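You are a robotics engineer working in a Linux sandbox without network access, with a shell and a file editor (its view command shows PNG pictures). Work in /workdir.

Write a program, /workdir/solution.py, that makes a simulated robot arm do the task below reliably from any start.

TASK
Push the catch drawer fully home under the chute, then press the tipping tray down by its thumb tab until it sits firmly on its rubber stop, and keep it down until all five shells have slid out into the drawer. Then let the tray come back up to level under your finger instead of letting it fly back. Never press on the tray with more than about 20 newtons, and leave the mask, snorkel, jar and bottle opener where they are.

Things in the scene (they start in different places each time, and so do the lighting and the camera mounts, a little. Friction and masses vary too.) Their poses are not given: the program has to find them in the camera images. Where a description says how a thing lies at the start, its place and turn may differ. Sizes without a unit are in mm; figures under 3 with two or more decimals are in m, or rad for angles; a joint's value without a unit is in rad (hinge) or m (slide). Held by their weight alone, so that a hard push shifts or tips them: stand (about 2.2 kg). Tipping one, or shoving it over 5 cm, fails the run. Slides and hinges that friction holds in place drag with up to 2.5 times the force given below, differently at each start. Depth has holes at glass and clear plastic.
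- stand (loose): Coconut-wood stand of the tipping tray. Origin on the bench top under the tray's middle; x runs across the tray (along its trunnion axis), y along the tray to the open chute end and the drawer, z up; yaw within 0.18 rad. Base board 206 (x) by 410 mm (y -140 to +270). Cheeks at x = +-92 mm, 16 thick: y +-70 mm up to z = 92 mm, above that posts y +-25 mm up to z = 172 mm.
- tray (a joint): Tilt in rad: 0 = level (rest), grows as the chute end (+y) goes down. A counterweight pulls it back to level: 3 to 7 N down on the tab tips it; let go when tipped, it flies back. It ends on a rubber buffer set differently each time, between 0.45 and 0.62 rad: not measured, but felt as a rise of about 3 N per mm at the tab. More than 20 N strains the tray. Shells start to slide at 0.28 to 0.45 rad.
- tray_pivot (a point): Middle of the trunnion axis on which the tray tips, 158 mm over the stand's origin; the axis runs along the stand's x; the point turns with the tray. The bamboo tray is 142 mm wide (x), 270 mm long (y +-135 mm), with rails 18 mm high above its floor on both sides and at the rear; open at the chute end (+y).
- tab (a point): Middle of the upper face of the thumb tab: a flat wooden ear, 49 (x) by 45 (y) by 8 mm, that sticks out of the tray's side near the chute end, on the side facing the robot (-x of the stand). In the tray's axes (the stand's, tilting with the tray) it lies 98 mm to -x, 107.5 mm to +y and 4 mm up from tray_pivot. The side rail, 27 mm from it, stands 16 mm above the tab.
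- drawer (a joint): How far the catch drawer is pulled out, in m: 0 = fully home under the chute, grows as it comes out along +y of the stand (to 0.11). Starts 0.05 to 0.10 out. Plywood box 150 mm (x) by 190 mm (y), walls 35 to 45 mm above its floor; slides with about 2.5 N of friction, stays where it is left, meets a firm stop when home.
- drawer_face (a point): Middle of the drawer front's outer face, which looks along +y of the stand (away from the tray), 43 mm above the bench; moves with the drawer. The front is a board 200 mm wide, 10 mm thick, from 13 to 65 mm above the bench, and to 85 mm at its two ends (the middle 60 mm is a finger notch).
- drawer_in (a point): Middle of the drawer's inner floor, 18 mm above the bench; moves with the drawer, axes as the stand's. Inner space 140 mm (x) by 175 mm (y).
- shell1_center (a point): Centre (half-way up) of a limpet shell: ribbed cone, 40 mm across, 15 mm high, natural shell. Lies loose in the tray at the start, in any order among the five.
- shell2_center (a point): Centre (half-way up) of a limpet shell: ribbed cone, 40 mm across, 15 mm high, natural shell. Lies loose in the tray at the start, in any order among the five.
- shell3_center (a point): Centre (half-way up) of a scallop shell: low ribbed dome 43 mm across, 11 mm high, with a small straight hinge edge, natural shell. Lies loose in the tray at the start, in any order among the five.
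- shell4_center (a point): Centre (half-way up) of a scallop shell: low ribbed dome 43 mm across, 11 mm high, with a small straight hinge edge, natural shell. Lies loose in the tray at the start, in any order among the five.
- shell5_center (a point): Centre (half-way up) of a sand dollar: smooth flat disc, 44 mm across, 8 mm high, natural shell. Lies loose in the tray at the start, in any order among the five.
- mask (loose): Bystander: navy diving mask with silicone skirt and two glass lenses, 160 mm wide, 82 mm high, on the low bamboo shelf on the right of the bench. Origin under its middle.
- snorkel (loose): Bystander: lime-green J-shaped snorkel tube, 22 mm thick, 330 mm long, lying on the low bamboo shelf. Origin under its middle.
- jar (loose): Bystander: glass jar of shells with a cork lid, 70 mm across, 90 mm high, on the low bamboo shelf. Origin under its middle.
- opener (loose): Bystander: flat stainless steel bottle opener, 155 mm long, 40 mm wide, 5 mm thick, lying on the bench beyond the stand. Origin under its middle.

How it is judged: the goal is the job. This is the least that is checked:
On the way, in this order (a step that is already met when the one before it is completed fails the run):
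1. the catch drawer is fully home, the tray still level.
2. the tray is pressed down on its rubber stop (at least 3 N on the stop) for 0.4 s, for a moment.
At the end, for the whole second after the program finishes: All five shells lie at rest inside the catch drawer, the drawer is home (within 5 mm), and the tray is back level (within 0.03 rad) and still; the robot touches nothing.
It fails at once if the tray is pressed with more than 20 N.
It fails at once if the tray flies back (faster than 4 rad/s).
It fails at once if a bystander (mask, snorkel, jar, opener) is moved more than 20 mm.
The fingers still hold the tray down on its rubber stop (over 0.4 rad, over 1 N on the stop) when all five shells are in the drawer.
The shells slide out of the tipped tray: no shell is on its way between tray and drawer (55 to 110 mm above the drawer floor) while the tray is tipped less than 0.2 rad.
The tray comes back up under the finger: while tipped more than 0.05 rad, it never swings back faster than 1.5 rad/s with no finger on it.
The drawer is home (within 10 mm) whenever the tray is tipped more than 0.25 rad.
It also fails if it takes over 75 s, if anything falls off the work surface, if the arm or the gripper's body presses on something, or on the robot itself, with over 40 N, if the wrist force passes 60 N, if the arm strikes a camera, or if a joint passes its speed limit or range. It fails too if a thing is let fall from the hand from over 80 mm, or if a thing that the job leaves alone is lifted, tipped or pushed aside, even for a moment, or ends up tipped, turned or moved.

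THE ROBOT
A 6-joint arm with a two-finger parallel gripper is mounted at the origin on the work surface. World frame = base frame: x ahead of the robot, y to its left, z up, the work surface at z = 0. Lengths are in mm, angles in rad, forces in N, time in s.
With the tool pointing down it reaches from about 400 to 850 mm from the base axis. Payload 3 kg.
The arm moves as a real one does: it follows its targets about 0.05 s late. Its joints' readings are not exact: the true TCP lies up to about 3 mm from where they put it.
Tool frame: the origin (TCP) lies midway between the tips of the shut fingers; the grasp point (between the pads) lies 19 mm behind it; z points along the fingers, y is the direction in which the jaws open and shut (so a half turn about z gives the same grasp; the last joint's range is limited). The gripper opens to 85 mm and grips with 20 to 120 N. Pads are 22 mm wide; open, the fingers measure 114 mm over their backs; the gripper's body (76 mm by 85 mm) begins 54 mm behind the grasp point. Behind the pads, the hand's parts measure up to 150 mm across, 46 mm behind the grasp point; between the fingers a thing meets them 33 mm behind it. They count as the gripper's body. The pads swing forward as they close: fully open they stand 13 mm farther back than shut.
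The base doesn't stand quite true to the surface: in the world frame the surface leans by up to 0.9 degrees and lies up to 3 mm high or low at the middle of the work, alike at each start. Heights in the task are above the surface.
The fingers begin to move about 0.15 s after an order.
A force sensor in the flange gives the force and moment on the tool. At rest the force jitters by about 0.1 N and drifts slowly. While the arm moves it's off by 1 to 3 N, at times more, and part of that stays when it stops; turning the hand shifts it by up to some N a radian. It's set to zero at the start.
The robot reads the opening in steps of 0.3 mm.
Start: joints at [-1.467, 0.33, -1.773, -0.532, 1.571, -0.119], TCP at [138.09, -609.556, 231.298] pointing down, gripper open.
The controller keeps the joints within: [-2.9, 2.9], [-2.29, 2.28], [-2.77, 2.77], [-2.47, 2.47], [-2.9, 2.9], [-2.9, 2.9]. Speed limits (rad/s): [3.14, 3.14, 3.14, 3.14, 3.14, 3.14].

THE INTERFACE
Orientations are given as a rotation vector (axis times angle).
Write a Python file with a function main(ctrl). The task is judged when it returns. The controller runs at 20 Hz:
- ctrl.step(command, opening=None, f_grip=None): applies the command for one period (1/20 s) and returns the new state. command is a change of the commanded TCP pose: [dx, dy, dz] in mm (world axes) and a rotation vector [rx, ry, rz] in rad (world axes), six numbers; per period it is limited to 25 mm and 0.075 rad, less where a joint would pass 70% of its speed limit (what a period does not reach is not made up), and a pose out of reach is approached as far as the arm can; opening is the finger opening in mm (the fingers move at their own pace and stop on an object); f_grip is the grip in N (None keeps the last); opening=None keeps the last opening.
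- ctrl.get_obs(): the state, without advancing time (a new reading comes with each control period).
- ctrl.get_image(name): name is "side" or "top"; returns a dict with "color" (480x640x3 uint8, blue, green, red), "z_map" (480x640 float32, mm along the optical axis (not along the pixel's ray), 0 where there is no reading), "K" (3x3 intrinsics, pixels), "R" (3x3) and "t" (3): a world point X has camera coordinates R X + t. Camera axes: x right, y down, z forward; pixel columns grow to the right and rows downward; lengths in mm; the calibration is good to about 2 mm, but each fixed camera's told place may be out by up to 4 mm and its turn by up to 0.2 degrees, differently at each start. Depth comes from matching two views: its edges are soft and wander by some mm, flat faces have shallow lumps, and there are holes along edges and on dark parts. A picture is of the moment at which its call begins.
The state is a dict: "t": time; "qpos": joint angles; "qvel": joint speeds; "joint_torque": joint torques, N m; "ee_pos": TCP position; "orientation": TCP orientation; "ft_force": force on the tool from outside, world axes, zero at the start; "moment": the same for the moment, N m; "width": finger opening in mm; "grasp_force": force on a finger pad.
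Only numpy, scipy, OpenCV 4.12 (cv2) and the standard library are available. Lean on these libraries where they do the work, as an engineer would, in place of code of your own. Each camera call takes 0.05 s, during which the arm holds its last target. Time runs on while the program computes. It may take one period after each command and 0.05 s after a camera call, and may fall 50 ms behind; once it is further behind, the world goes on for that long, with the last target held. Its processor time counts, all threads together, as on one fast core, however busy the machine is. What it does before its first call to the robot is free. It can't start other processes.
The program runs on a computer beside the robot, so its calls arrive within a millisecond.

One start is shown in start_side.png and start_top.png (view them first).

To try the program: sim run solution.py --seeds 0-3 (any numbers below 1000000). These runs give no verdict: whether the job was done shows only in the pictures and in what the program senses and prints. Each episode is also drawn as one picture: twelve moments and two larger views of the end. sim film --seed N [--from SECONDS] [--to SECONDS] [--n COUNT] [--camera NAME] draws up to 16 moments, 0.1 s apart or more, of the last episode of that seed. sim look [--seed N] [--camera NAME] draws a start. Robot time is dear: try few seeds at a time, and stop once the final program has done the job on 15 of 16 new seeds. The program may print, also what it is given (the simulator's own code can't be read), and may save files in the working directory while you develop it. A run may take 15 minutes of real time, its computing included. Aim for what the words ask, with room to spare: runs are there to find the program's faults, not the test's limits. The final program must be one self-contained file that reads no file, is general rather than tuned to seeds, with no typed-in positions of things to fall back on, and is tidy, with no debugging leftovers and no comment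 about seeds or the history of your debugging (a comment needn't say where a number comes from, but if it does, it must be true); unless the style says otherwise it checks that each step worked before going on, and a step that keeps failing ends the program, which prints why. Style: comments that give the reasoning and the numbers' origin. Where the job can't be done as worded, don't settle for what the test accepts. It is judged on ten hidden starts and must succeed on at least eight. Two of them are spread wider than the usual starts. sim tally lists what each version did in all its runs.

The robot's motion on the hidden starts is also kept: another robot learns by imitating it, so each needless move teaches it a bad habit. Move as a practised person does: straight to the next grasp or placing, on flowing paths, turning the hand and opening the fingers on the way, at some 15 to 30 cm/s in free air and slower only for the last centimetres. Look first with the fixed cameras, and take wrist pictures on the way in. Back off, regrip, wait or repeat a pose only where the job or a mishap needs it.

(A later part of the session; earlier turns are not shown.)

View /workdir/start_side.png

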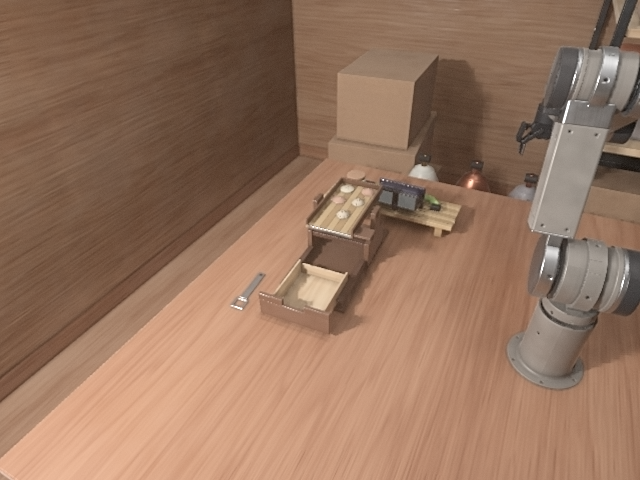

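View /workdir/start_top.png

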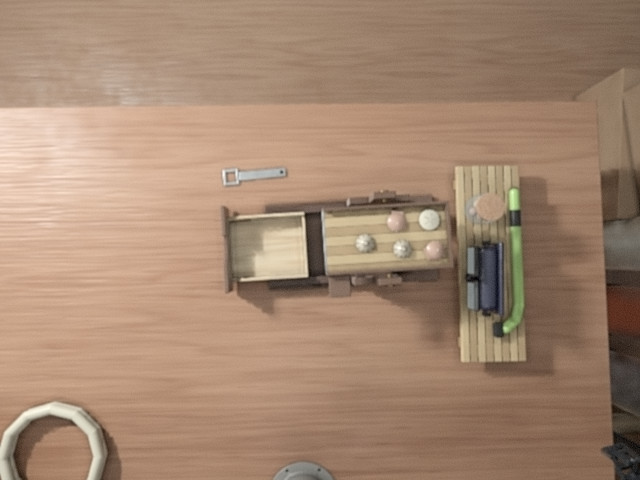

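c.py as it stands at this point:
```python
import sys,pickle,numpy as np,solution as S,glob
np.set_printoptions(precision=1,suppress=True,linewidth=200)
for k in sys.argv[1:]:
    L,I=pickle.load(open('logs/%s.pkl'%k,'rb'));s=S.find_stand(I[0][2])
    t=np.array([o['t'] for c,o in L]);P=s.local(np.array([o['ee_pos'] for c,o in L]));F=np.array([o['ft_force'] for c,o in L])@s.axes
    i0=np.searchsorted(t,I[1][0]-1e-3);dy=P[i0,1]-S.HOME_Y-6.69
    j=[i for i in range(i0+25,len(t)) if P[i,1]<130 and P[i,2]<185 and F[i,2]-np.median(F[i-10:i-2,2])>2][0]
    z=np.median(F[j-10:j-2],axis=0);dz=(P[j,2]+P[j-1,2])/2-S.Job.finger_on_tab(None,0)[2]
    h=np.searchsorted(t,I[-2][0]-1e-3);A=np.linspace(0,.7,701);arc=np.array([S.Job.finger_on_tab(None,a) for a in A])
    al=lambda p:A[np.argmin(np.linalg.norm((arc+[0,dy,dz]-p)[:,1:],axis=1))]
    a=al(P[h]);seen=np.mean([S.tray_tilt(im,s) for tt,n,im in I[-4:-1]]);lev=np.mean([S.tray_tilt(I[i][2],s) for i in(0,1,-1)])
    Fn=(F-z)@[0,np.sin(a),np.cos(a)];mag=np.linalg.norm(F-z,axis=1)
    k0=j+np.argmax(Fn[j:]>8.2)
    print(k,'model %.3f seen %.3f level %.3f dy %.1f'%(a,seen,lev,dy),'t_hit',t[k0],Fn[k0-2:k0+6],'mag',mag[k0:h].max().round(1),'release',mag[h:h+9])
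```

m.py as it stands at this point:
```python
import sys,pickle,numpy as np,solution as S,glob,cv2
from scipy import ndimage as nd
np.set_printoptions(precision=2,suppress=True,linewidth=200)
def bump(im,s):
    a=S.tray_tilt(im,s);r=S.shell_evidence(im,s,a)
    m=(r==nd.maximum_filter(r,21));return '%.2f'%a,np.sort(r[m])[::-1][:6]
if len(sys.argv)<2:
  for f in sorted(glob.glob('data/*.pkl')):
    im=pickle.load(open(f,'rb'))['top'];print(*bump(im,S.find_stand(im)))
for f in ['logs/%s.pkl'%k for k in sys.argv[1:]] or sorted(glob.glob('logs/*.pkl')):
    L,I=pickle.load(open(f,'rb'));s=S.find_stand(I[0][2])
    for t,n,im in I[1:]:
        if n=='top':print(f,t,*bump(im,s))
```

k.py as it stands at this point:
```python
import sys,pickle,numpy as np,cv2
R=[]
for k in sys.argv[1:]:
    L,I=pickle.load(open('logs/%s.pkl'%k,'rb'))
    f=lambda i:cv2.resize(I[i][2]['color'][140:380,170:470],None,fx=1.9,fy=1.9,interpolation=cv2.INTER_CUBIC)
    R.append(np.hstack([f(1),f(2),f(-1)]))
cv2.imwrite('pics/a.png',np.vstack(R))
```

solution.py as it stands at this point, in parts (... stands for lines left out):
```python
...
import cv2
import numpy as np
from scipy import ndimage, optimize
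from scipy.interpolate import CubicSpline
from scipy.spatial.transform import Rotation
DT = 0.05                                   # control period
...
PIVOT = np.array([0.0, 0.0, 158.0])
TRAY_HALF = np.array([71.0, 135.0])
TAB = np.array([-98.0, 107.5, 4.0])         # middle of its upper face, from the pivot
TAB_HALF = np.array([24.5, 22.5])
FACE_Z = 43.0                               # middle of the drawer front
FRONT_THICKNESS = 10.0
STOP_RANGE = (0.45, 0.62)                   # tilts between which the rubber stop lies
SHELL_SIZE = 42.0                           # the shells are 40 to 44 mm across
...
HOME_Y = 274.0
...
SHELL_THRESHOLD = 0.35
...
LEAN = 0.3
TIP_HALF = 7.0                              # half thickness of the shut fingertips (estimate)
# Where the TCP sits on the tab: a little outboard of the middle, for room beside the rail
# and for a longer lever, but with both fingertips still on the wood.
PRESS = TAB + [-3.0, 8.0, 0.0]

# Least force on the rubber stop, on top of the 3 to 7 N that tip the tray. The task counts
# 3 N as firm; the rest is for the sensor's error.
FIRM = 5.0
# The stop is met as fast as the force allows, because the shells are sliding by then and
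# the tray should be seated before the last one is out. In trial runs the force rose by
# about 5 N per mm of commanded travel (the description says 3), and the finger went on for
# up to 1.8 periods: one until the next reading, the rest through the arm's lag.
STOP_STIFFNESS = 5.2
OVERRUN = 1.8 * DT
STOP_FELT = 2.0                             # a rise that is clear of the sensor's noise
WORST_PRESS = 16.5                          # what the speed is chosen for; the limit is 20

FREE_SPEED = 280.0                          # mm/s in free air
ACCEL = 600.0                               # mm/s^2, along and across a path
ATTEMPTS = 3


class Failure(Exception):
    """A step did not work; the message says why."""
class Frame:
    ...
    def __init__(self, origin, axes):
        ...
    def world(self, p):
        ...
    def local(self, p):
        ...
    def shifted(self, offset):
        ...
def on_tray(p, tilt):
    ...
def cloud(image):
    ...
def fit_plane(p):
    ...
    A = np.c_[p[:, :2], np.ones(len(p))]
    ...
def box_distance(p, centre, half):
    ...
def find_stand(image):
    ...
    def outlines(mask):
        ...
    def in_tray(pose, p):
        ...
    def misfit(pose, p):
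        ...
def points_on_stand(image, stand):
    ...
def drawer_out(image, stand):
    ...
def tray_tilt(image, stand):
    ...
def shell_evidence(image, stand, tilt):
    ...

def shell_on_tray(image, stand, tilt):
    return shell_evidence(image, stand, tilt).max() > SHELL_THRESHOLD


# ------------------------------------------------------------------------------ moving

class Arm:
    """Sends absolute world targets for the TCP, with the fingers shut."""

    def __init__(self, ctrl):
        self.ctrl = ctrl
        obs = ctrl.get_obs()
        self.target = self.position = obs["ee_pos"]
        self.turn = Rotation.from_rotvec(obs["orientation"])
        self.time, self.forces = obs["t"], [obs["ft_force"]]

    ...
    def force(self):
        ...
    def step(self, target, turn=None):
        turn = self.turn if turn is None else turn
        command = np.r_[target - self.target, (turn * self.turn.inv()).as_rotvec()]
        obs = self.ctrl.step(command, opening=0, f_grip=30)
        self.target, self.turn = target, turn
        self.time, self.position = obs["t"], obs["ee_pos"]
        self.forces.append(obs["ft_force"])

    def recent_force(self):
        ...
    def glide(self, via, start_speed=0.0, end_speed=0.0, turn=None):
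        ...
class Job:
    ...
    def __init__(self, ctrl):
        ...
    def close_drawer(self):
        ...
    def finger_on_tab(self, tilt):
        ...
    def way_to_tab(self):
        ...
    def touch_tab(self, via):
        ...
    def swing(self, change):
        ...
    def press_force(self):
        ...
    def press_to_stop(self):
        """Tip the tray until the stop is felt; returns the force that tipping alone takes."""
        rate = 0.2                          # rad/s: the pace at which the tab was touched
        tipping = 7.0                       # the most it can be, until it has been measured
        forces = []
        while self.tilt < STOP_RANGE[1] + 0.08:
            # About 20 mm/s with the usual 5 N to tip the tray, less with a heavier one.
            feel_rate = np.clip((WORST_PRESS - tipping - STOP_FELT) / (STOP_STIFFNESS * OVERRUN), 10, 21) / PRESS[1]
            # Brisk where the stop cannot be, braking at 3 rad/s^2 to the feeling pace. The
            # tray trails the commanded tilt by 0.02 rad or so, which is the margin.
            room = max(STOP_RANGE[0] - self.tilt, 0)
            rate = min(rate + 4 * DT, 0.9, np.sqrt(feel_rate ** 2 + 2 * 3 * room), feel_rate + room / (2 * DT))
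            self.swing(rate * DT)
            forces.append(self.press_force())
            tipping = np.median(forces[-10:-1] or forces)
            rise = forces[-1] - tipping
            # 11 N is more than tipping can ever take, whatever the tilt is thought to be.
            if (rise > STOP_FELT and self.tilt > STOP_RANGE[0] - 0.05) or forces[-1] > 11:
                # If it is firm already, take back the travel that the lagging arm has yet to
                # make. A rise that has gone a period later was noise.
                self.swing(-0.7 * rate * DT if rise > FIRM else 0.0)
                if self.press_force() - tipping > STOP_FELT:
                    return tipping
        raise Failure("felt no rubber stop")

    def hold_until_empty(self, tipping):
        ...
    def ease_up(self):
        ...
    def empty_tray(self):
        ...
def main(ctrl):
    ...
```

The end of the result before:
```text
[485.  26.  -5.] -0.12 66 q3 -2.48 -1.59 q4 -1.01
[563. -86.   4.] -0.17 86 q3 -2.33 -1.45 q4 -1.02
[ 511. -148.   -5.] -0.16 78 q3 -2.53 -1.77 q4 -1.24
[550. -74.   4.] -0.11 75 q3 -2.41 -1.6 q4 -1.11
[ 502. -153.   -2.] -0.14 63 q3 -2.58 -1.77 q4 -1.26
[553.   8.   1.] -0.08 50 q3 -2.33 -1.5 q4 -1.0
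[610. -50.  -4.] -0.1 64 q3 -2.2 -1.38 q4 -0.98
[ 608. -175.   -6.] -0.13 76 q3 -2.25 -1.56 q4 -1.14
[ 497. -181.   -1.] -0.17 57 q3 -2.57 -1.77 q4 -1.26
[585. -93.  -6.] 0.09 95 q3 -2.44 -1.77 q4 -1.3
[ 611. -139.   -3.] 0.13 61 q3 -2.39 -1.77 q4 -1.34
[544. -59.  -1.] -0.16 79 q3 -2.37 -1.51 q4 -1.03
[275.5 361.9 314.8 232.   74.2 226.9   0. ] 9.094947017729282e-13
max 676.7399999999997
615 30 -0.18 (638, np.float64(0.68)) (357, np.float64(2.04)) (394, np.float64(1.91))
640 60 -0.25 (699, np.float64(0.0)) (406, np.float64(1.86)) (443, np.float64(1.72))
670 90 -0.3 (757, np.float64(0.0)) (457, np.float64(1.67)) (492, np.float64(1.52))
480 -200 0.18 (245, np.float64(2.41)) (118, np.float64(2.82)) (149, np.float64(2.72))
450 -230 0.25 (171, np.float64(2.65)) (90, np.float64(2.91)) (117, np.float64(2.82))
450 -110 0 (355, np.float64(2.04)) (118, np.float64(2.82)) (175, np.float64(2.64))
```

```bash
cd /workdir; python3 - <<'E'
s=open('solution.py').read()
a=s.index('# The stop is met as fast');b=s.index('STOP_STIFFNESS =')
s=s[:a]+'''# These set the speed at which the stop is felt for. In trial runs the force rose by about
# 5 N per mm of commanded travel (the description says 3), and the finger went on for up to
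# 1.8 periods: one until the next reading, the rest through the arm's lag.
'''+s[b:]
s=s.replace('WORST_PRESS = 16.5 ','WORST_PRESS = 14.5 ').replace('# About 20 mm/s with the usual','# About 16 mm/s with the usual').replace('OVERRUN), 10, 21)','OVERRUN), 10, 18)')
s=s.replace('''FREE_SPEED = 280.0 ''','''# From the arm's link lengths, fitted to its joint and TCP readings: the wrist lies 227 mm
# behind the TCP, and while it keeps this far from the base axis the elbow is neither folded
# to its limit nor stretched straight.
WRIST_BACK = 227.0
WRIST_REACH = (440.0, 800.0)

FREE_SPEED = 280.0 ''')
s=s.replace('''class Arm:
''','''def within_reach(tcp, turn):
    """The orientation `turn`, leant away from the base where the wrist would come too near
    it and towards the base where it would be too far. Mostly this changes nothing."""
    wrist = tcp - turn.apply([0, 0, WRIST_BACK])
    radius = np.hypot(*wrist[:2])
    # Leaning also swings the forearm's end the right way, so two thirds of the gap will do.
    lean = np.clip((np.clip(radius, *WRIST_REACH) - radius) / (1.5 * WRIST_BACK), -0.4, 0.3)
    return Rotation.from_rotvec(lean * np.array([-wrist[1], wrist[0], 0]) / radius) * turn


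class Arm:
''')
s=s.replace('''        self.turn = Rotation.from_rotvec(obs["orientation"])
''','''        # The orientation asked for, and the one sent after within_reach().
        self.turn = self.sent = Rotation.from_rotvec(obs["orientation"])
''').replace('''        command = np.r_[target - self.target, (turn * self.turn.inv()).as_rotvec()]
''','''        send = within_reach(target, turn)
        command = np.r_[target - self.target, (send * self.sent.inv()).as_rotvec()]
''').replace("self.target, self.turn = target, turn","self.target, self.turn, self.sent = target, turn, send")
open('solution.py','w').write(s)
E
cat > kin2.py <<'E'
import numpy as np,solution as S
from scipy.spatial.transform import Rotation as Ro
x=[275.5,361.9,314.8,232,74.2,226.9]
def ik(p,z):
    w=p-x[5]*z;r=np.sqrt(w[0]**2+w[1]**2-x[4]**2);q1=np.arctan2(w[1],w[0])-np.arctan2(x[4],r)
    zr=z[0]*np.cos(q1)+z[1]*np.sin(q1);d=np.array([-z[2],zr]);d/=np.linalg.norm(d)
    e=np.array([r,w[2]-x[0]])-x[3]*d;D=np.linalg.norm(e)
    q3=np.arccos(np.clip((D*D-x[1]**2-x[2]**2)/(2*x[1]*x[2]),-1,1))
    q2=np.arctan2(e[0],e[1])-np.arctan2(x[2]*np.sin(q3),x[1]+x[2]*np.cos(q3));q4=np.arctan2(d[0],d[1])-q2-q3
    return [q1,q2,q3,q4,D,e[1]+x[0]]
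class C:
    def __init__(s):s.p=np.array([138.,-609,231]);s.R=Ro.from_rotvec([-2.454,1.96,0]);s.Q=[];s.rot=0
    def get_obs(s):return dict(ee_pos=s.p.copy(),orientation=s.R.as_rotvec(),t=0,ft_force=np.zeros(3))
    def step(s,c,**k):
        s.p+=c[:3];s.R=Ro.from_rotvec(c[3:])*s.R;s.rot=max(s.rot,np.linalg.norm(c[3:]));s.Q.append(ik(s.p,s.R.apply([0,0,1])));return s.get_obs()
    def get_image(s,n):raise S.Failure()
np.set_printoptions(precision=2,suppress=True,linewidth=200)
for X,Y,yaw in((550,-80,0),(615,30,-.18),(640,60,-.25),(660,80,-.25),(480,-200,.18),(450,-230,.25),(450,-110,0),(450,60,.25)):
    c=C();j=S.Job.__new__(S.Job);j.ctrl=c;j.seen=j.stand=S.Frame(np.array([X,Y,0.]),Ro.from_euler('z',yaw).as_matrix());j.arm=S.Arm(c);j.drawer_start=105;j.tilt=0
    try:j.close_drawer()
    except S.Failure:pass
    ez=c.Q[-1][5]
    j.arm.glide(j.stand.world([*j.way_to_tab(),j.finger_on_tab(0)]))
    for i in range(20):j.swing(.031)
    Q=np.array(c.Q);z=c.R.apply([0,0,-1])@j.stand.axes
    print(X,Y,yaw,'q3',Q[:,2].min().round(2),Q[:,2].max().round(2),'D',Q[:,4].min().round(),Q[:,4].max().round(),'q2',Q[:,1].min().round(2),'q4',Q[:,3].min().round(2),'qd',abs(np.diff(Q[:,:4],axis=0)).max(0)*20,'rot',round(c.rot,3),'lean',z,'ez',round(ez),Q[:,5].min().round())
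E
python3 kin2.py
```

```text
550 -80 0 q3 1.7 2.49 D 222.0 448.0 q2 -0.03 q4 -1.26 qd [0.63 0.81 0.46 0.62] rot 0.028 lean [-0.    0.3   0.96] ez 282 282.0
615 30 -0.18 q3 1.05 2.04 D 356.0 587.0 q2 0.22 q4 -0.82 qd [0.51 0.75 0.94 0.97] rot 0.029 lean [-0.    0.3   0.96] ez 298 275.0
640 60 -0.25 q3 0.9 1.86 D 405.0 610.0 q2 0.3 q4 -0.69 qd [0.48 0.79 1.07 1.  ] rot 0.031 lean [-0.    0.3   0.96] ez 292 237.0
660 80 -0.25 q3 0.74 1.8 D 423.0 631.0 q2 0.31 q4 -0.73 qd [0.47 0.81 1.04 1.12] rot 0.031 lean [-0.    0.3   0.96] ez 277 219.0
480 -200 0.18 q3 1.78 2.62 D 181.0 428.0 q2 -0.24 q4 -1.61 qd [0.74 1.27 0.7  1.74] rot 0.037 lean [0.22 0.22 0.95] ez 256 256.0
450 -230 0.25 q3 1.78 2.67 D 164.0 428.0 q2 -0.36 q4 -1.39 qd [0.83 1.18 0.79 1.67] rot 0.041 lean [0.25 0.15 0.96] ez 284 284.0
450 -110 0 q3 1.78 2.58 D 194.0 428.0 q2 -0.29 q4 -1.22 qd [0.8  1.02 0.69 1.62] rot 0.032 lean [0.24 0.33 0.91] ez 282 282.0
450 60 0.25 q3 1.78 2.56 D 201.0 428.0 q2 -0.31 q4 -1.1 qd [0.82 0.96 0.61 1.46] rot 0.033 lean [0.19 0.36 0.91] ez 289 289.0
```

```bash
cd /workdir; sed -i 's/WRIST_REACH = (440.0, 800.0)/WRIST_REACH = (450.0, 800.0)/' solution.py; python3 kin2.py | cut -c1-60; (sed 's/WRIST_REACH = .*/WRIST_REACH = (530.0, 690.0)/' solution.py; cat wrap.py) > dev.py; sim run dev.py --seeds 11 | tee o.txt; sim run dev.py --seeds 7 | tee -a o.txt;  K=$(awk '/ log /{print $2}' o.txt); python3 c.py $K; python3 m.py $K;  python3 k.py $K
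```

View /workdir/pics/a.png

```bash
cd /workdir; cat solution.py
```

```text
550 -80 0 q3 1.7 2.49 D 222.0 448.0 q2 -0.03 q4 -1.26 qd [0.
615 30 -0.18 q3 1.05 2.04 D 356.0 587.0 q2 0.22 q4 -0.82 qd 
640 60 -0.25 q3 0.9 1.86 D 405.0 610.0 q2 0.3 q4 -0.69 qd [0
660 80 -0.25 q3 0.74 1.8 D 423.0 631.0 q2 0.31 q4 -0.73 qd [
480 -200 0.18 q3 1.78 2.59 D 190.0 428.0 q2 -0.23 q4 -1.53 q
450 -230 0.25 q3 1.78 2.67 D 164.0 428.0 q2 -0.36 q4 -1.31 q
450 -110 0 q3 1.78 2.55 D 204.0 428.0 q2 -0.28 q4 -1.22 qd [
450 60 0.25 q3 1.78 2.53 D 210.0 428.0 q2 -0.29 q4 -1.1 qd [
seed 11: ran (12.2 s)
  peaks (forces smoothed over 0.04 s; joint_speed as a share of its limit): {'wrist_N': 12.06, 'joint_speed': 0.43}
  printed:
    drawer pushed in 57 mm to its stop, seen -0.5 mm from home
    tab felt +0.8 mm from its expected height
    held on the stop at 0.49 rad with 11.9 N (4.5 N of it to tip the tray) until it was bare
    tray bare and level (+0.006 rad), drawer home (-1.7 mm)
    log 21936
seed 11 drawn, picture: /workdir/pics/film_21_11.png
1 run
seed 7: ran (13.45 s)
  peaks (forces smoothed over 0.04 s; joint_speed as a share of its limit): {'wrist_N': 13.16, 'joint_speed': 0.29}
  printed:
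    drawer pushed in 64 mm to its stop, seen -1.0 mm from home
    tab felt +3.7 mm from its expected height
    held on the stop at 0.49 rad with 11.6 N (5.4 N of it to tip the tray) until it was bare
    tray bare and level (+0.001 rad), drawer home (-1.2 mm)
    log 36644
seed 7 drawn, picture: /workdir/pics/film_22_7.png
1 run
21936 model 0.505 seen 0.491 level 0.012 dy 5.3 t_hit 8.6 [ 3.8  4.   9.5 11.5 11.4 11.6 11.3 11.6] mag 11.8 release [11.5 11.5 11.6 11.5 11.3 11.1  6.2  4.3  3.8]
36644 model 0.507 seen 0.492 level -0.005 dy 2.0 t_hit 9.65 [ 6.2  6.8  9.8 13.1 11.9 11.8 11.8 11.9] mag 14.7 release [11.9 11.8 11.9 11.8 12.  10.   8.5  5.7  4.9]
logs/21936.pkl 5.2 0.01 [0.91 0.88 0.82 0.68 0.66 0.63]
logs/21936.pkl 8.65 0.49 [0.21 0.16 0.14 0.12 0.1  0.1 ]
logs/21936.pkl 8.85 0.49 [0.16 0.15 0.12 0.11 0.1 ]
logs/21936.pkl 9.05 0.49 [0.16 0.14 0.12 0.1  0.1  0.1 ]
logs/21936.pkl 9.25 0.49 [0.16 0.14 0.12 0.1  0.1 ]
logs/21936.pkl 10.85 0.01 [0.09 0.08 0.08 0.08 0.08 0.08]
logs/36644.pkl 6.35 -0.01 [0.9  0.85 0.77 0.67 0.59]
logs/36644.pkl 9.7 0.49 [0.49 0.43 0.11 0.1  0.07 0.07]
logs/36644.pkl 9.9 0.50 [0.11 0.11 0.09 0.07 0.07]
logs/36644.pkl 10.1 0.50 [0.11 0.1  0.1  0.07]
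logs/36644.pkl 10.3 0.49 [0.11 0.1  0.1  0.07]
logs/36644.pkl 10.5 0.49 [0.11 0.1  0.09 0.08 0.07]
logs/36644.pkl 12.1 0.00 [0.07 0.06 0.06 0.06]
```

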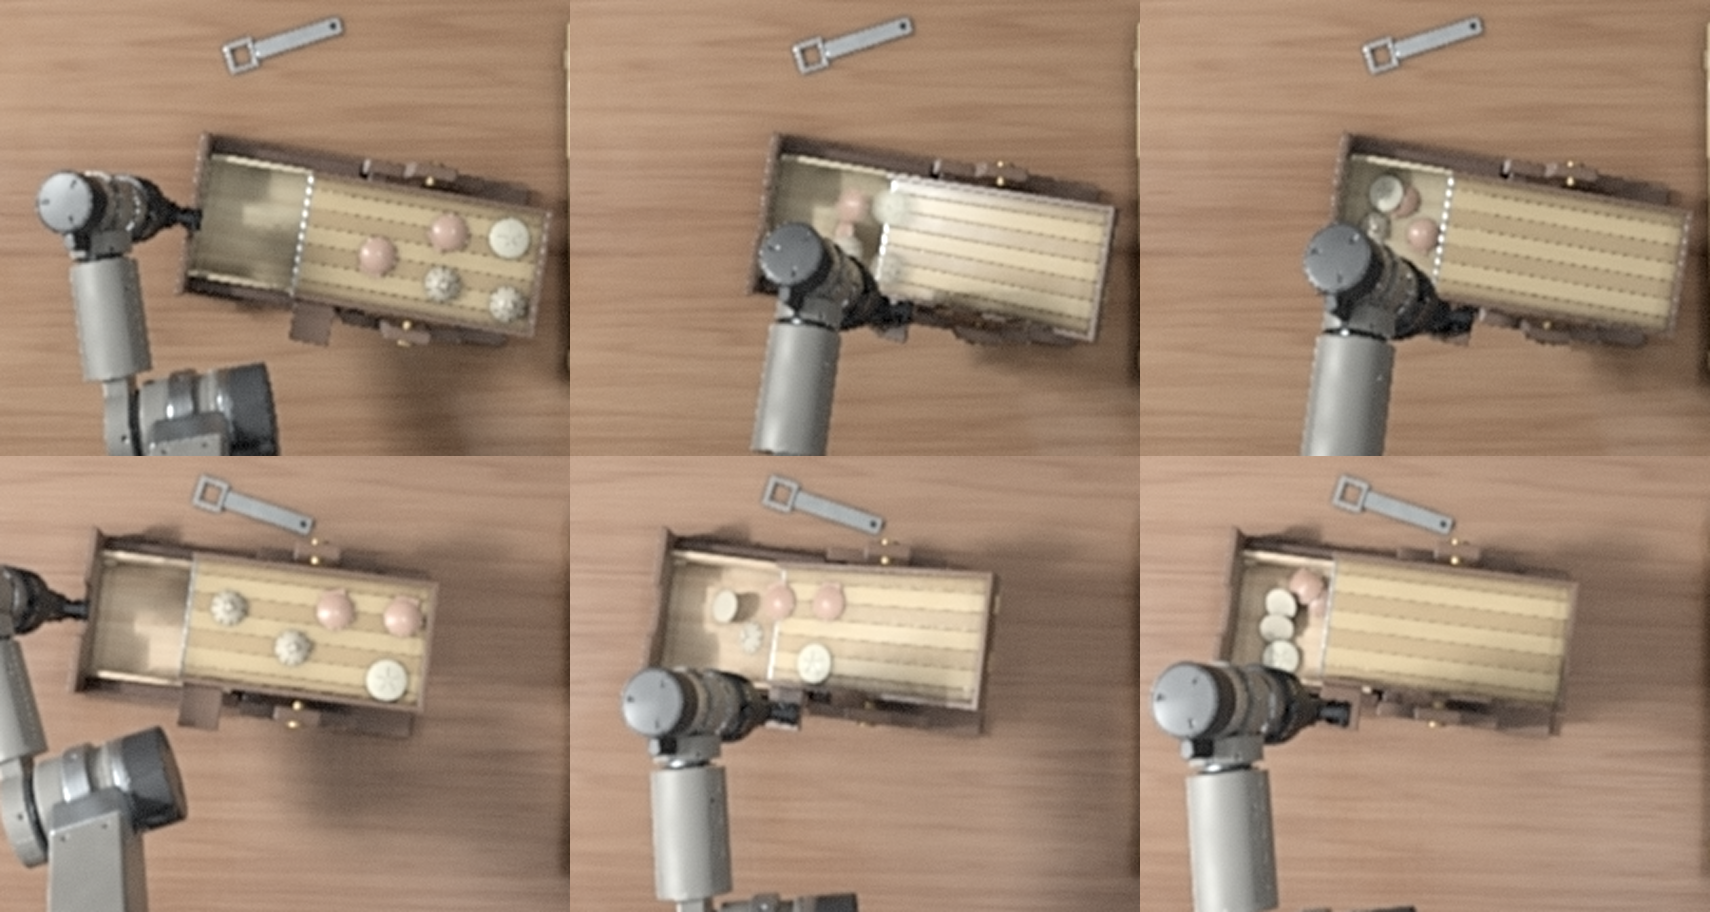

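```text
"""Push the catch drawer home, tip the shells into it, and ease the tray back to level.

The top camera finds the stand to within some mm; touch then fixes what matters more
closely (the drawer's stop, the tab's height, the rubber stop). Everything is done with
the tips of the shut fingers, in one hand orientation.

Units are mm, rad, N and s. Points are in the stand's frame (x across the tray, y towards
the drawer, z up from the bench) unless they are called world points.
"""
import cv2
import numpy as np
from scipy import ndimage, optimize
from scipy.interpolate import CubicSpline
from scipy.spatial.transform import Rotation

DT = 0.05                                   # control period

# Sizes from the task description.
PIVOT = np.array([0.0, 0.0, 158.0])
TRAY_HALF = np.array([71.0, 135.0])
TAB = np.array([-98.0, 107.5, 4.0])         # middle of its upper face, from the pivot
TAB_HALF = np.array([24.5, 22.5])
FACE_Z = 43.0                               # middle of the drawer front
FRONT_THICKNESS = 10.0
STOP_RANGE = (0.45, 0.62)                   # tilts between which the rubber stop lies
SHELL_SIZE = 42.0                           # the shells are 40 to 44 mm across

# The description does not say where on the stand the drawer front is when home; this was
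# measured in trial runs. It only tells where to slow down and what to expect: the stop
# itself is felt.
HOME_Y = 274.0

# Between what shell_evidence() gave in trial pictures for bare slats (up to 0.27, in glare)
# and for shells (over 0.5 on the level tray, mostly over 0.4 in glare).
SHELL_THRESHOLD = 0.35

# The hand leans towards +y by about half the tray's swing. The fingertips then lead when
# they push the drawer, stay within 0.3 rad of square to the tab, keep the knuckles away
# from the stand's post, and the wrist leaves the top camera a view of the tray.
LEAN = 0.3
TIP_HALF = 7.0                              # half thickness of the shut fingertips (estimate)
# Where the TCP sits on the tab: a little outboard of the middle, for room beside the rail
# and for a longer lever, but with both fingertips still on the wood.
PRESS = TAB + [-3.0, 8.0, 0.0]

# Least force on the rubber stop, on top of the 3 to 7 N that tip the tray. The task counts
# 3 N as firm; the rest is for the sensor's error.
FIRM = 5.0
# These set the speed at which the stop is felt for. In trial runs the force rose by about
# 5 N per mm of commanded travel (the description says 3), and the finger went on for up to
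# 1.8 periods: one until the next reading, the rest through the arm's lag.
STOP_STIFFNESS = 5.2
OVERRUN = 1.8 * DT
STOP_FELT = 2.0                             # a rise that is clear of the sensor's noise
WORST_PRESS = 14.5                          # what the speed is chosen for; the limit is 20

# From the arm's link lengths, fitted to its joint and TCP readings: the wrist lies 227 mm
# behind the TCP, and while it keeps this far from the base axis the elbow is neither folded
# to its limit nor stretched straight.
WRIST_BACK = 227.0
WRIST_REACH = (450.0, 800.0)

FREE_SPEED = 280.0                          # mm/s in free air
ACCEL = 600.0                               # mm/s^2, along and across a path
ATTEMPTS = 3


class Failure(Exception):
    """A step did not work; the message says why."""


class Frame:
    """A pose in the world: an origin, and axes as the columns of a matrix."""

    def __init__(self, origin, axes):
        self.origin, self.axes = origin, axes

    def world(self, p):
        return np.asarray(p) @ self.axes.T + self.origin

    def local(self, p):
        return (p - self.origin) @ self.axes

    def shifted(self, offset):
        return Frame(self.world(offset), self.axes)


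def on_tray(p, tilt):
    """Stand coordinates of points given in the tray's axes, from its pivot."""
    return PIVOT + np.asarray(p) @ Rotation.from_euler("x", -tilt).as_matrix().T


# ------------------------------------------------------------------------------ seeing

def cloud(image):
    """World point of every pixel, and which pixels have a depth reading."""
    z, K = image["z_map"], image["K"]
    v, u = np.indices(z.shape, dtype=np.float32)
    camera = np.dstack([(u - K[0, 2]) / K[0, 0] * z, (v - K[1, 2]) / K[1, 1] * z, z])
    return (camera - image["t"]) @ image["R"], z > 0


def fit_plane(p):
    """(a, b, c) of z = a x + b y + c, shedding outliers down to the depth's lumps."""
    A = np.c_[p[:, :2], np.ones(len(p))]
    keep = np.ones(len(p), bool)
    for tolerance in (12, 8, 5, 3, 3):
        plane = np.linalg.lstsq(A[keep], p[keep, 2], rcond=None)[0]
        keep = np.abs(A @ plane - p[:, 2]) < tolerance
    return plane


def box_distance(p, centre, half):
    """Signed distance of 2-D points from the outline of an upright rectangle."""
    d = np.abs(p - centre) - half
    return np.linalg.norm(np.maximum(d, 0), axis=1) + np.minimum(d.max(axis=1), 0)


def find_stand(image):
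    """The stand's frame, from the outline of the level tray and its tab in the depth."""
    points, valid = cloud(image)
    # The bench leans a little in the world frame; fit it within the arm's reach.
    p = points[::4, ::4][valid[::4, ::4]]
    a, b, c = fit_plane(p[(p[:, 0] > 200) & (np.hypot(p[:, 0], p[:, 1]) < 850) & (np.abs(p[:, 2]) < 25)])
    bench = Frame(np.array([0, 0, c]), Rotation.from_rotvec([b, -a, 0]).as_matrix())

    # Holes run along depth edges: the nearest reading splits them down the middle.
    nearest = ndimage.distance_transform_edt(~valid, return_distances=False, return_indices=True)
    height = bench.local(points)[..., 2][tuple(nearest)]
    high = (np.abs(height - PIVOT[2]) < 38).astype(np.uint8)
    high = cv2.morphologyEx(high, cv2.MORPH_CLOSE, np.ones((3, 3)))

    def outlines(mask):
        """Blob outlines in bench x, y. Depth is poor at edges, so the pixels' rays are cut
        with the plane half-way up the rails instead."""
        eye = bench.local(-image["t"] @ image["R"])
        to_ray = np.linalg.inv(image["K"]).T @ image["R"] @ bench.axes
        for contour in cv2.findContours(mask, cv2.RETR_EXTERNAL, cv2.CHAIN_APPROX_NONE)[0]:
            rays = np.c_[contour[:, 0], np.ones(len(contour))] @ to_ray
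            yield (eye + rays * (PIVOT[2] + 9 - eye[2]) / rays[:, 2:])[:, :2]

    # First guess: a disc half as wide as the tray (2 mm per pixel) wipes out the tab, the
    # posts and the bystanders, and leaves one rectangle of the tray's size.
    core = cv2.morphologyEx(high, cv2.MORPH_OPEN, cv2.getStructuringElement(cv2.MORPH_ELLIPSE, (35, 35)))
    boxes = [cv2.minAreaRect(outline.astype(np.float32)) for outline in outlines(core)]
    boxes = [box for box in boxes if np.abs(np.sort(box[1]) - 2 * TRAY_HALF).max() < 35]
    if len(boxes) != 1:
        raise Failure("cannot make out the level tray in the top picture")
    centre, _, degrees = boxes[0]
    # x, y, yaw (small, by the description) and how far the soft edges swell the outline.
    guess = np.array([*centre, np.radians((degrees + 45) % 90 - 45), 0.0])

    def in_tray(pose, p):
        cos, sin = np.cos(pose[2]), np.sin(pose[2])
        return (p - pose[:2]) @ np.array([[cos, -sin], [sin, cos]])

    def misfit(pose, p):
        q = in_tray(pose, p)
        return np.minimum(box_distance(q, 0, TRAY_HALF), box_distance(q, TAB[:2], TAB_HALF)) - pose[3]

    # The posts (y within 25 mm) are as high as the tray and blur into it: leave them out.
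    edge = np.vstack(list(outlines(high)))
    edge = edge[(np.abs(misfit(guess, edge)) < 20) & (np.abs(in_tray(guess, edge)[:, 1]) > 40)]
    fit = optimize.least_squares(misfit, guess, args=(edge,), loss="soft_l1", f_scale=2.0)
    if np.median(np.abs(fit.fun)) > 4:
        raise Failure("the tray's outline does not match its description")
    x, y, yaw, _ = fit.x
    return Frame(bench.world([x, y, 0]), bench.axes @ Rotation.from_euler("z", yaw).as_matrix())


def points_on_stand(image, stand):
    points, valid = cloud(image)
    return stand.local(points[valid])


def drawer_out(image, stand):
    """How far the drawer is out. Only the two ends of its front (85 mm high) rise above
    its walls; the notch between them is left out, as the fingers may be there."""
    x, y, z = points_on_stand(image, stand).T
    ends = (np.abs(np.abs(x) - 68) < 32) & (np.abs(y - HOME_Y - 50) < 80) & (z > 63) & (z < 95)
    if ends.sum() < 15:
        raise Failure("cannot see the drawer front")
    return np.median(y[ends]) + FRONT_THICKNESS / 2 - HOME_Y


def tray_tilt(image, stand):
    """The tray's tilt, from a plane through the middle of its floor."""
    p = points_on_stand(image, stand) - PIVOT
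    # A floor point at y lies at most |y| tan(0.62) = 0.72 |y| above or below the pivot.
    p = p[(np.abs(p[:, 0]) < 50) & (np.abs(p[:, 1]) < 90) & (np.abs(p[:, 2]) < 0.72 * np.abs(p[:, 1]) + 15)]
    if len(p) < 500:
        raise Failure("cannot see the tray's floor")
    return -np.arctan(fit_plane(p)[1])


def shell_evidence(image, stand, tilt):
    """Map over the tray's floor of how much the hue changes along the slats.

    Colour itself will not do, as the tipped tray can glare white, and the depth's lumps are
    nearly as high as the sand dollar. But along a bare slat the hue changes only slowly,
    glare and shadows included, while it steps at a shell's rim.
    """
    cell = 2.0                              # about one pixel of the top camera
    # Clear of the rails and the chute's bright lip; any shell still reaches well into this.
    x, y = np.meshgrid(np.arange(-52, 53, cell), np.arange(-114, 117, cell), indexing="ij")
    floor = stand.world(on_tray(np.dstack([x, y, np.full_like(x, 3.0)]), tilt))
    projected = (floor @ image["R"].T + image["t"]) @ image["K"].T
    pixels = (projected[..., :2] / projected[..., 2:]).astype(np.float32)
    patch = cv2.remap(image["color"], pixels, None, cv2.INTER_LINEAR).astype(np.float32)
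    patch = cv2.GaussianBlur(patch, (0, 0), 1.5)
    hue = patch / (patch.mean(axis=2, keepdims=True) + 1)
    change = 100 * np.linalg.norm(np.gradient(hue, axis=1), axis=2)
    # Leave out what the hand hides: readings far nearer than any shell, and a rim round them.
    depth = cv2.remap(image["z_map"], pixels, None, cv2.INTER_NEAREST)
    hidden = (depth > 0) & (depth < projected[..., 2] - 40)
    change[ndimage.binary_dilation(hidden, iterations=8)] = 0
    return ndimage.uniform_filter(change, int(SHELL_SIZE / cell), mode="constant")


def shell_on_tray(image, stand, tilt):
    return shell_evidence(image, stand, tilt).max() > SHELL_THRESHOLD


# ------------------------------------------------------------------------------ moving

def within_reach(tcp, turn):
    """The orientation `turn`, leant away from the base where the wrist would come too near
    it and towards the base where it would be too far. Mostly this changes nothing."""
    wrist = tcp - turn.apply([0, 0, WRIST_BACK])
    radius = np.hypot(*wrist[:2])
    # Leaning also swings the forearm's end the right way, so two thirds of the gap will do.
    lean = np.clip((np.clip(radius, *WRIST_REACH) - radius) / (1.5 * WRIST_BACK), -0.4, 0.3)
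    return Rotation.from_rotvec(lean * np.array([-wrist[1], wrist[0], 0]) / radius) * turn


class Arm:
    """Sends absolute world targets for the TCP, with the fingers shut."""

    def __init__(self, ctrl):
        self.ctrl = ctrl
        obs = ctrl.get_obs()
        self.target = self.position = obs["ee_pos"]
        # The orientation asked for, and the one sent after within_reach().
        self.turn = self.sent = Rotation.from_rotvec(obs["orientation"])
        self.time, self.forces = obs["t"], [obs["ft_force"]]

    @property
    def force(self):
        return self.forces[-1]

    def step(self, target, turn=None):
        turn = self.turn if turn is None else turn
        send = within_reach(target, turn)
        command = np.r_[target - self.target, (send * self.sent.inv()).as_rotvec()]
        obs = self.ctrl.step(command, opening=0, f_grip=30)
        self.target, self.turn, self.sent = target, turn, send
        self.time, self.position = obs["t"], obs["ee_pos"]
        self.forces.append(obs["ft_force"])

    def recent_force(self):
        """The force just before the last two readings. The sensor is off by some N after a
        move, so every touch is judged against such a fresh zero."""
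        return np.median(self.forces[-10:-2], axis=0)

    def glide(self, via, start_speed=0.0, end_speed=0.0, turn=None):
        """One flowing move through the world points `via`, turning the hand on the way."""
        knots = np.vstack([self.target, via])
        # Knots spaced by the root of their distance keep the spline from looping.
        u = np.r_[0, np.cumsum(np.linalg.norm(np.diff(knots, axis=0), axis=1) ** 0.5)]
        path = CubicSpline(u, knots, bc_type="natural")(np.linspace(0, u[-1], 300))
        ds = np.linalg.norm(np.diff(path, axis=0), axis=1)
        s = np.r_[0, np.cumsum(ds)]
        bend = np.linalg.norm(np.gradient(np.gradient(path, s, axis=0), s, axis=0), axis=1)
        limit = np.minimum(FREE_SPEED, np.sqrt(ACCEL / np.maximum(bend, 1e-6)))
        limit[0], limit[-1] = start_speed, end_speed
        # The fastest speed from which every limit, ahead or behind, is met with ACCEL.
        speed = np.sqrt((limit ** 2 + 2 * ACCEL * np.abs(s[:, None] - s)).min(axis=1))
        t = np.r_[0, np.cumsum(2 * ds / (speed[1:] + speed[:-1]))]
        first = self.turn
        swing = np.zeros(3) if turn is None else (turn * first.inv()).as_rotvec()
        for now in np.linspace(0, t[-1], int(np.ceil(t[-1] / DT)) + 1)[1:]:
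            share = min(np.interp(now, t, s) / (0.9 * s[-1]), 1)
            self.step(np.array([np.interp(now, t, axis) for axis in path.T]),
                      Rotation.from_rotvec(swing * share ** 2 * (3 - 2 * share)) * first)


# ------------------------------------------------------------------------------ the job

class Job:
    """The steps of the task, and what has been learnt about the stand along the way."""

    def __init__(self, ctrl):
        self.ctrl = ctrl
        picture = ctrl.get_image("top")
        self.seen = find_stand(picture)     # the stand as the camera has it, for pictures
        self.stand = self.seen              # the stand as corrected by touch, for moves
        self.drawer_start = drawer_out(picture, self.seen)
        self.arm = Arm(ctrl)
        self.tilt = 0.0                     # the tilt that the finger is told to hold
        self.no_touch = np.zeros(3)         # the force reading with the finger in the air

    def close_drawer(self):
        """Swing over the tray, drop in behind the drawer front and push it home."""
        arm, world, outward = self.arm, self.stand.world, self.stand.axes[:, 1]
        home = HOME_Y + TIP_HALF * np.cos(LEAN)     # for the TCP, which trails the tips' edge
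        front = home + self.drawer_start
        # Pass 50 mm over the tray's rails, then over the notch. The first via point bows the
        # path round the robot's base, which a straight line would pass too closely.
        over_tray = world([-40, 100, 228])
        bow = (arm.target + over_tray) / 2
        bow[:2] *= np.hypot(*over_tray[:2]) / np.hypot(*bow[:2])
        bow[2] += 10
        y = front + 12                      # clear of the camera's and the arm's errors
        hand = Rotation.from_matrix(self.stand.axes) * Rotation.from_euler("x", np.pi - LEAN)
        arm.glide([bow, over_tray, world([-5, front - 10, 125]), world([0, front + 26, 66]), world([0, y, FACE_Z])],
                  end_speed=50, turn=hand)

        self.no_touch = arm.recent_force()
        for _ in range(ATTEMPTS):
            sliding = arm.recent_force()
            while y > home - 14:            # 14 mm: more than camera and arm can be out
                # Meet the front at 50 mm/s, speed up, and slow to 12 mm/s for the stop, so
                # as not to shove the loose stand.
                y -= DT * min(50 + 3 * max(front - 4 - y, 0), 110, 12 + 4 * max(y - home - 5, 0))
                arm.step(world([0, y, FACE_Z]))
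                sliding = arm.recent_force()
                at_stop = y < home + 14 and (arm.force - sliding) @ outward > 3
                jammed = (arm.force - self.no_touch) @ outward > 13     # twice the worst friction
                if at_stop or jammed:
                    break
            out = drawer_out(self.ctrl.get_image("top"), self.seen)
            # A real stop still pushes back after the picture; a blip of the sensor does not.
            firm = (self.ctrl.get_obs()["ft_force"] - sliding) @ outward > 2
            if firm and abs(out) < 9:
                # The stop also tells where the stand is along y, in the arm's own terms.
                self.stand = self.stand.shifted([0, self.stand.local(arm.position)[1] - home, 0])
                print(f"drawer pushed in {self.drawer_start:.0f} mm to its stop, seen {out:+.1f} mm from home")
                return
        raise Failure(f"the drawer did not come to its stop (seen {out:.0f} mm from home)")

    def finger_on_tab(self, tilt):
        """The TCP that holds the tray at `tilt`. The flat fingertips rock on the tab from
        one edge to the other, which holds their middle a little off the wood."""
        return on_tray(PRESS + [0, 0, TIP_HALF * abs(np.sin(tilt - LEAN))], tilt)

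    def way_to_tab(self):
        """Via points from the drawer to over the tab: straight off the front, so as not to
        drag it upwards, then up past its 85 mm ends and round the tray's corner."""
        y = self.stand.local(self.arm.target)[1]
        spot = self.finger_on_tab(0.0)
        return [[0, y + 9, FACE_Z + 2], [-4, y + 17, FACE_Z + 28], [-30, y + 2, 122],
                spot + [12, 50, 32], spot + [0, 7, 25]]

    def touch_tab(self, via):
        """Come down on the tab until it is felt, which fixes the height of its arc."""
        arm, world = self.arm, self.stand.world
        spot = self.finger_on_tab(0.0)
        margin, speed = 12.0, 25.0          # the margin covers the camera's and arm's errors
        arm.glide(world([*via, spot + [0, 0, margin]]), end_speed=speed)
        self.no_touch = arm.recent_force()
        heights = [self.stand.local(arm.position)[2]]
        for above in np.arange(margin, -margin - 3, -speed * DT)[1:]:
            arm.step(world(spot + [0, 0, above]))
            heights.append(self.stand.local(arm.position)[2])
            # Half the least tipping force, in two readings running to rule out noise.
            if len(heights) > 2 and all((f - self.no_touch)[2] > 1.5 for f in arm.forces[-2:]):
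                error = (heights[-3] + heights[-2]) / 2 - spot[2]
                self.stand = self.stand.shifted([0, 0, error])
                self.tilt = (error - above) / PRESS[1]
                print(f"tab felt {error:+.1f} mm from its expected height")
                return
        self.tilt = -above / PRESS[1]
        self.ease_up()
        raise Failure("felt no tab where the camera showed it")

    def swing(self, change):
        """Move the finger on along the tab's arc, so that it hardly slides on the wood."""
        self.tilt += change
        self.arm.step(self.stand.world(self.finger_on_tab(self.tilt)))

    def press_force(self):
        """The part of the force that is square to the tab and so tips the tray."""
        return (self.arm.force - self.no_touch) @ self.stand.axes @ [0, np.sin(self.tilt), np.cos(self.tilt)]

    def press_to_stop(self):
        """Tip the tray until the stop is felt; returns the force that tipping alone takes."""
        rate = 0.2                          # rad/s: the pace at which the tab was touched
        tipping = 7.0                       # the most it can be, until it has been measured
        forces = []
        while self.tilt < STOP_RANGE[1] + 0.08:
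            # About 16 mm/s with the usual 5 N to tip the tray, less with a heavier one.
            feel_rate = np.clip((WORST_PRESS - tipping - STOP_FELT) / (STOP_STIFFNESS * OVERRUN), 10, 18) / PRESS[1]
            # Brisk where the stop cannot be, braking at 3 rad/s^2 to the feeling pace. The
            # tray trails the commanded tilt by 0.02 rad or so, which is the margin.
            room = max(STOP_RANGE[0] - self.tilt, 0)
            rate = min(rate + 4 * DT, 0.9, np.sqrt(feel_rate ** 2 + 2 * 3 * room), feel_rate + room / (2 * DT))
            self.swing(rate * DT)
            forces.append(self.press_force())
            tipping = np.median(forces[-10:-1] or forces)
            rise = forces[-1] - tipping
            # 11 N is more than tipping can ever take, whatever the tilt is thought to be.
            if (rise > STOP_FELT and self.tilt > STOP_RANGE[0] - 0.05) or forces[-1] > 11:
                # If it is firm already, take back the travel that the lagging arm has yet to
                # make. A rise that has gone a period later was noise.
                self.swing(-0.7 * rate * DT if rise > FIRM else 0.0)
                if self.press_force() - tipping > STOP_FELT:
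                    return tipping
        raise Failure("felt no rubber stop")

    def hold_until_empty(self, tipping):
        """Keep the tray firmly on its stop until the camera has seen it bare for a while,
        or for 5 s if a shell sticks."""
        deadline = self.arm.time + 5
        bare_looks = 0
        while self.arm.time < deadline:
            on_stop = self.press_force() - tipping
            if on_stop < FIRM:
                if self.tilt > STOP_RANGE[1] + 0.1:
                    raise Failure("the tray does not come to rest on its stop")
                # About 1 N more, and a period to feel it. The finger never backs off here:
                # small reversals load it sideways, as the joints break free one by one.
                self.swing(1 / STOP_STIFFNESS / PRESS[1])
                self.swing(0.0)
                if on_stop < FIRM - 1:
                    bare_looks = 0
                    continue
            picture = self.ctrl.get_image("top")
            tilt = tray_tilt(picture, self.seen)
            if tilt < STOP_RANGE[0] - 0.05:
                raise Failure(f"something other than its stop holds the tray at {tilt:.2f} rad")
            bare_looks = 0 if shell_on_tray(picture, self.seen, tilt) else bare_looks + 1
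            for _ in range(3):
                self.swing(0.0)
            # Four looks take 0.8 s: twice the time asked for on the stop, and ample for the
            # last shell to drop from the lip and land.
            if bare_looks == 4:
                print(f"held on the stop at {tilt:.2f} rad with {self.press_force():.1f} N "
                      f"({tipping:.1f} N of it to tip the tray) until it was bare")
                return

    def ease_up(self):
        """Let the tray rise under the finger, then lift clear of it."""
        rate = 0.4                          # a decided start frees all the joints at once
        while self.tilt > -0.03:
            # Under half the 1.5 rad/s allowed, and slower still as the tray meets its rest.
            rate = min(rate + 1.0 * DT, 0.7, 0.3 + 3 * max(self.tilt - 0.02, 0))
            self.swing(-rate * DT)
        self.arm.glide([self.arm.target + [0, 0, 25]], start_speed=rate * PRESS[1])

    def empty_tray(self):
        """Tip the tray out and let it back. Tipping it afresh can free a shell that stuck."""
        via = self.way_to_tab()
        for _ in range(ATTEMPTS):
            self.touch_tab(via)
            try:
                self.hold_until_empty(self.press_to_stop())
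            finally:
                self.ease_up()              # whatever went wrong, the tray must not fly back
            # The level tray is free of glare and of the hand: this look has the last word.
            picture = self.ctrl.get_image("top")
            tilt, out = tray_tilt(picture, self.seen), drawer_out(picture, self.seen)
            if abs(tilt) > 0.05:            # the 0.03 allowed, plus the depth's error
                raise Failure(f"the tray stays tipped by {tilt:.2f} rad")
            if abs(out) > 9:
                raise Failure(f"the drawer has moved {out:.0f} mm from home")
            if not shell_on_tray(picture, self.seen, 0.0):
                print(f"tray bare and level ({tilt:+.3f} rad), drawer home ({out:+.1f} mm)")
                return
            print("a shell is still on the tray")
            via = []
        raise Failure("a shell will not slide out of the tray")


def main(ctrl):
    try:
        job = Job(ctrl)
        job.close_drawer()
        job.empty_tray()
    except Failure as failure:
        print("stopped:", failure)
```

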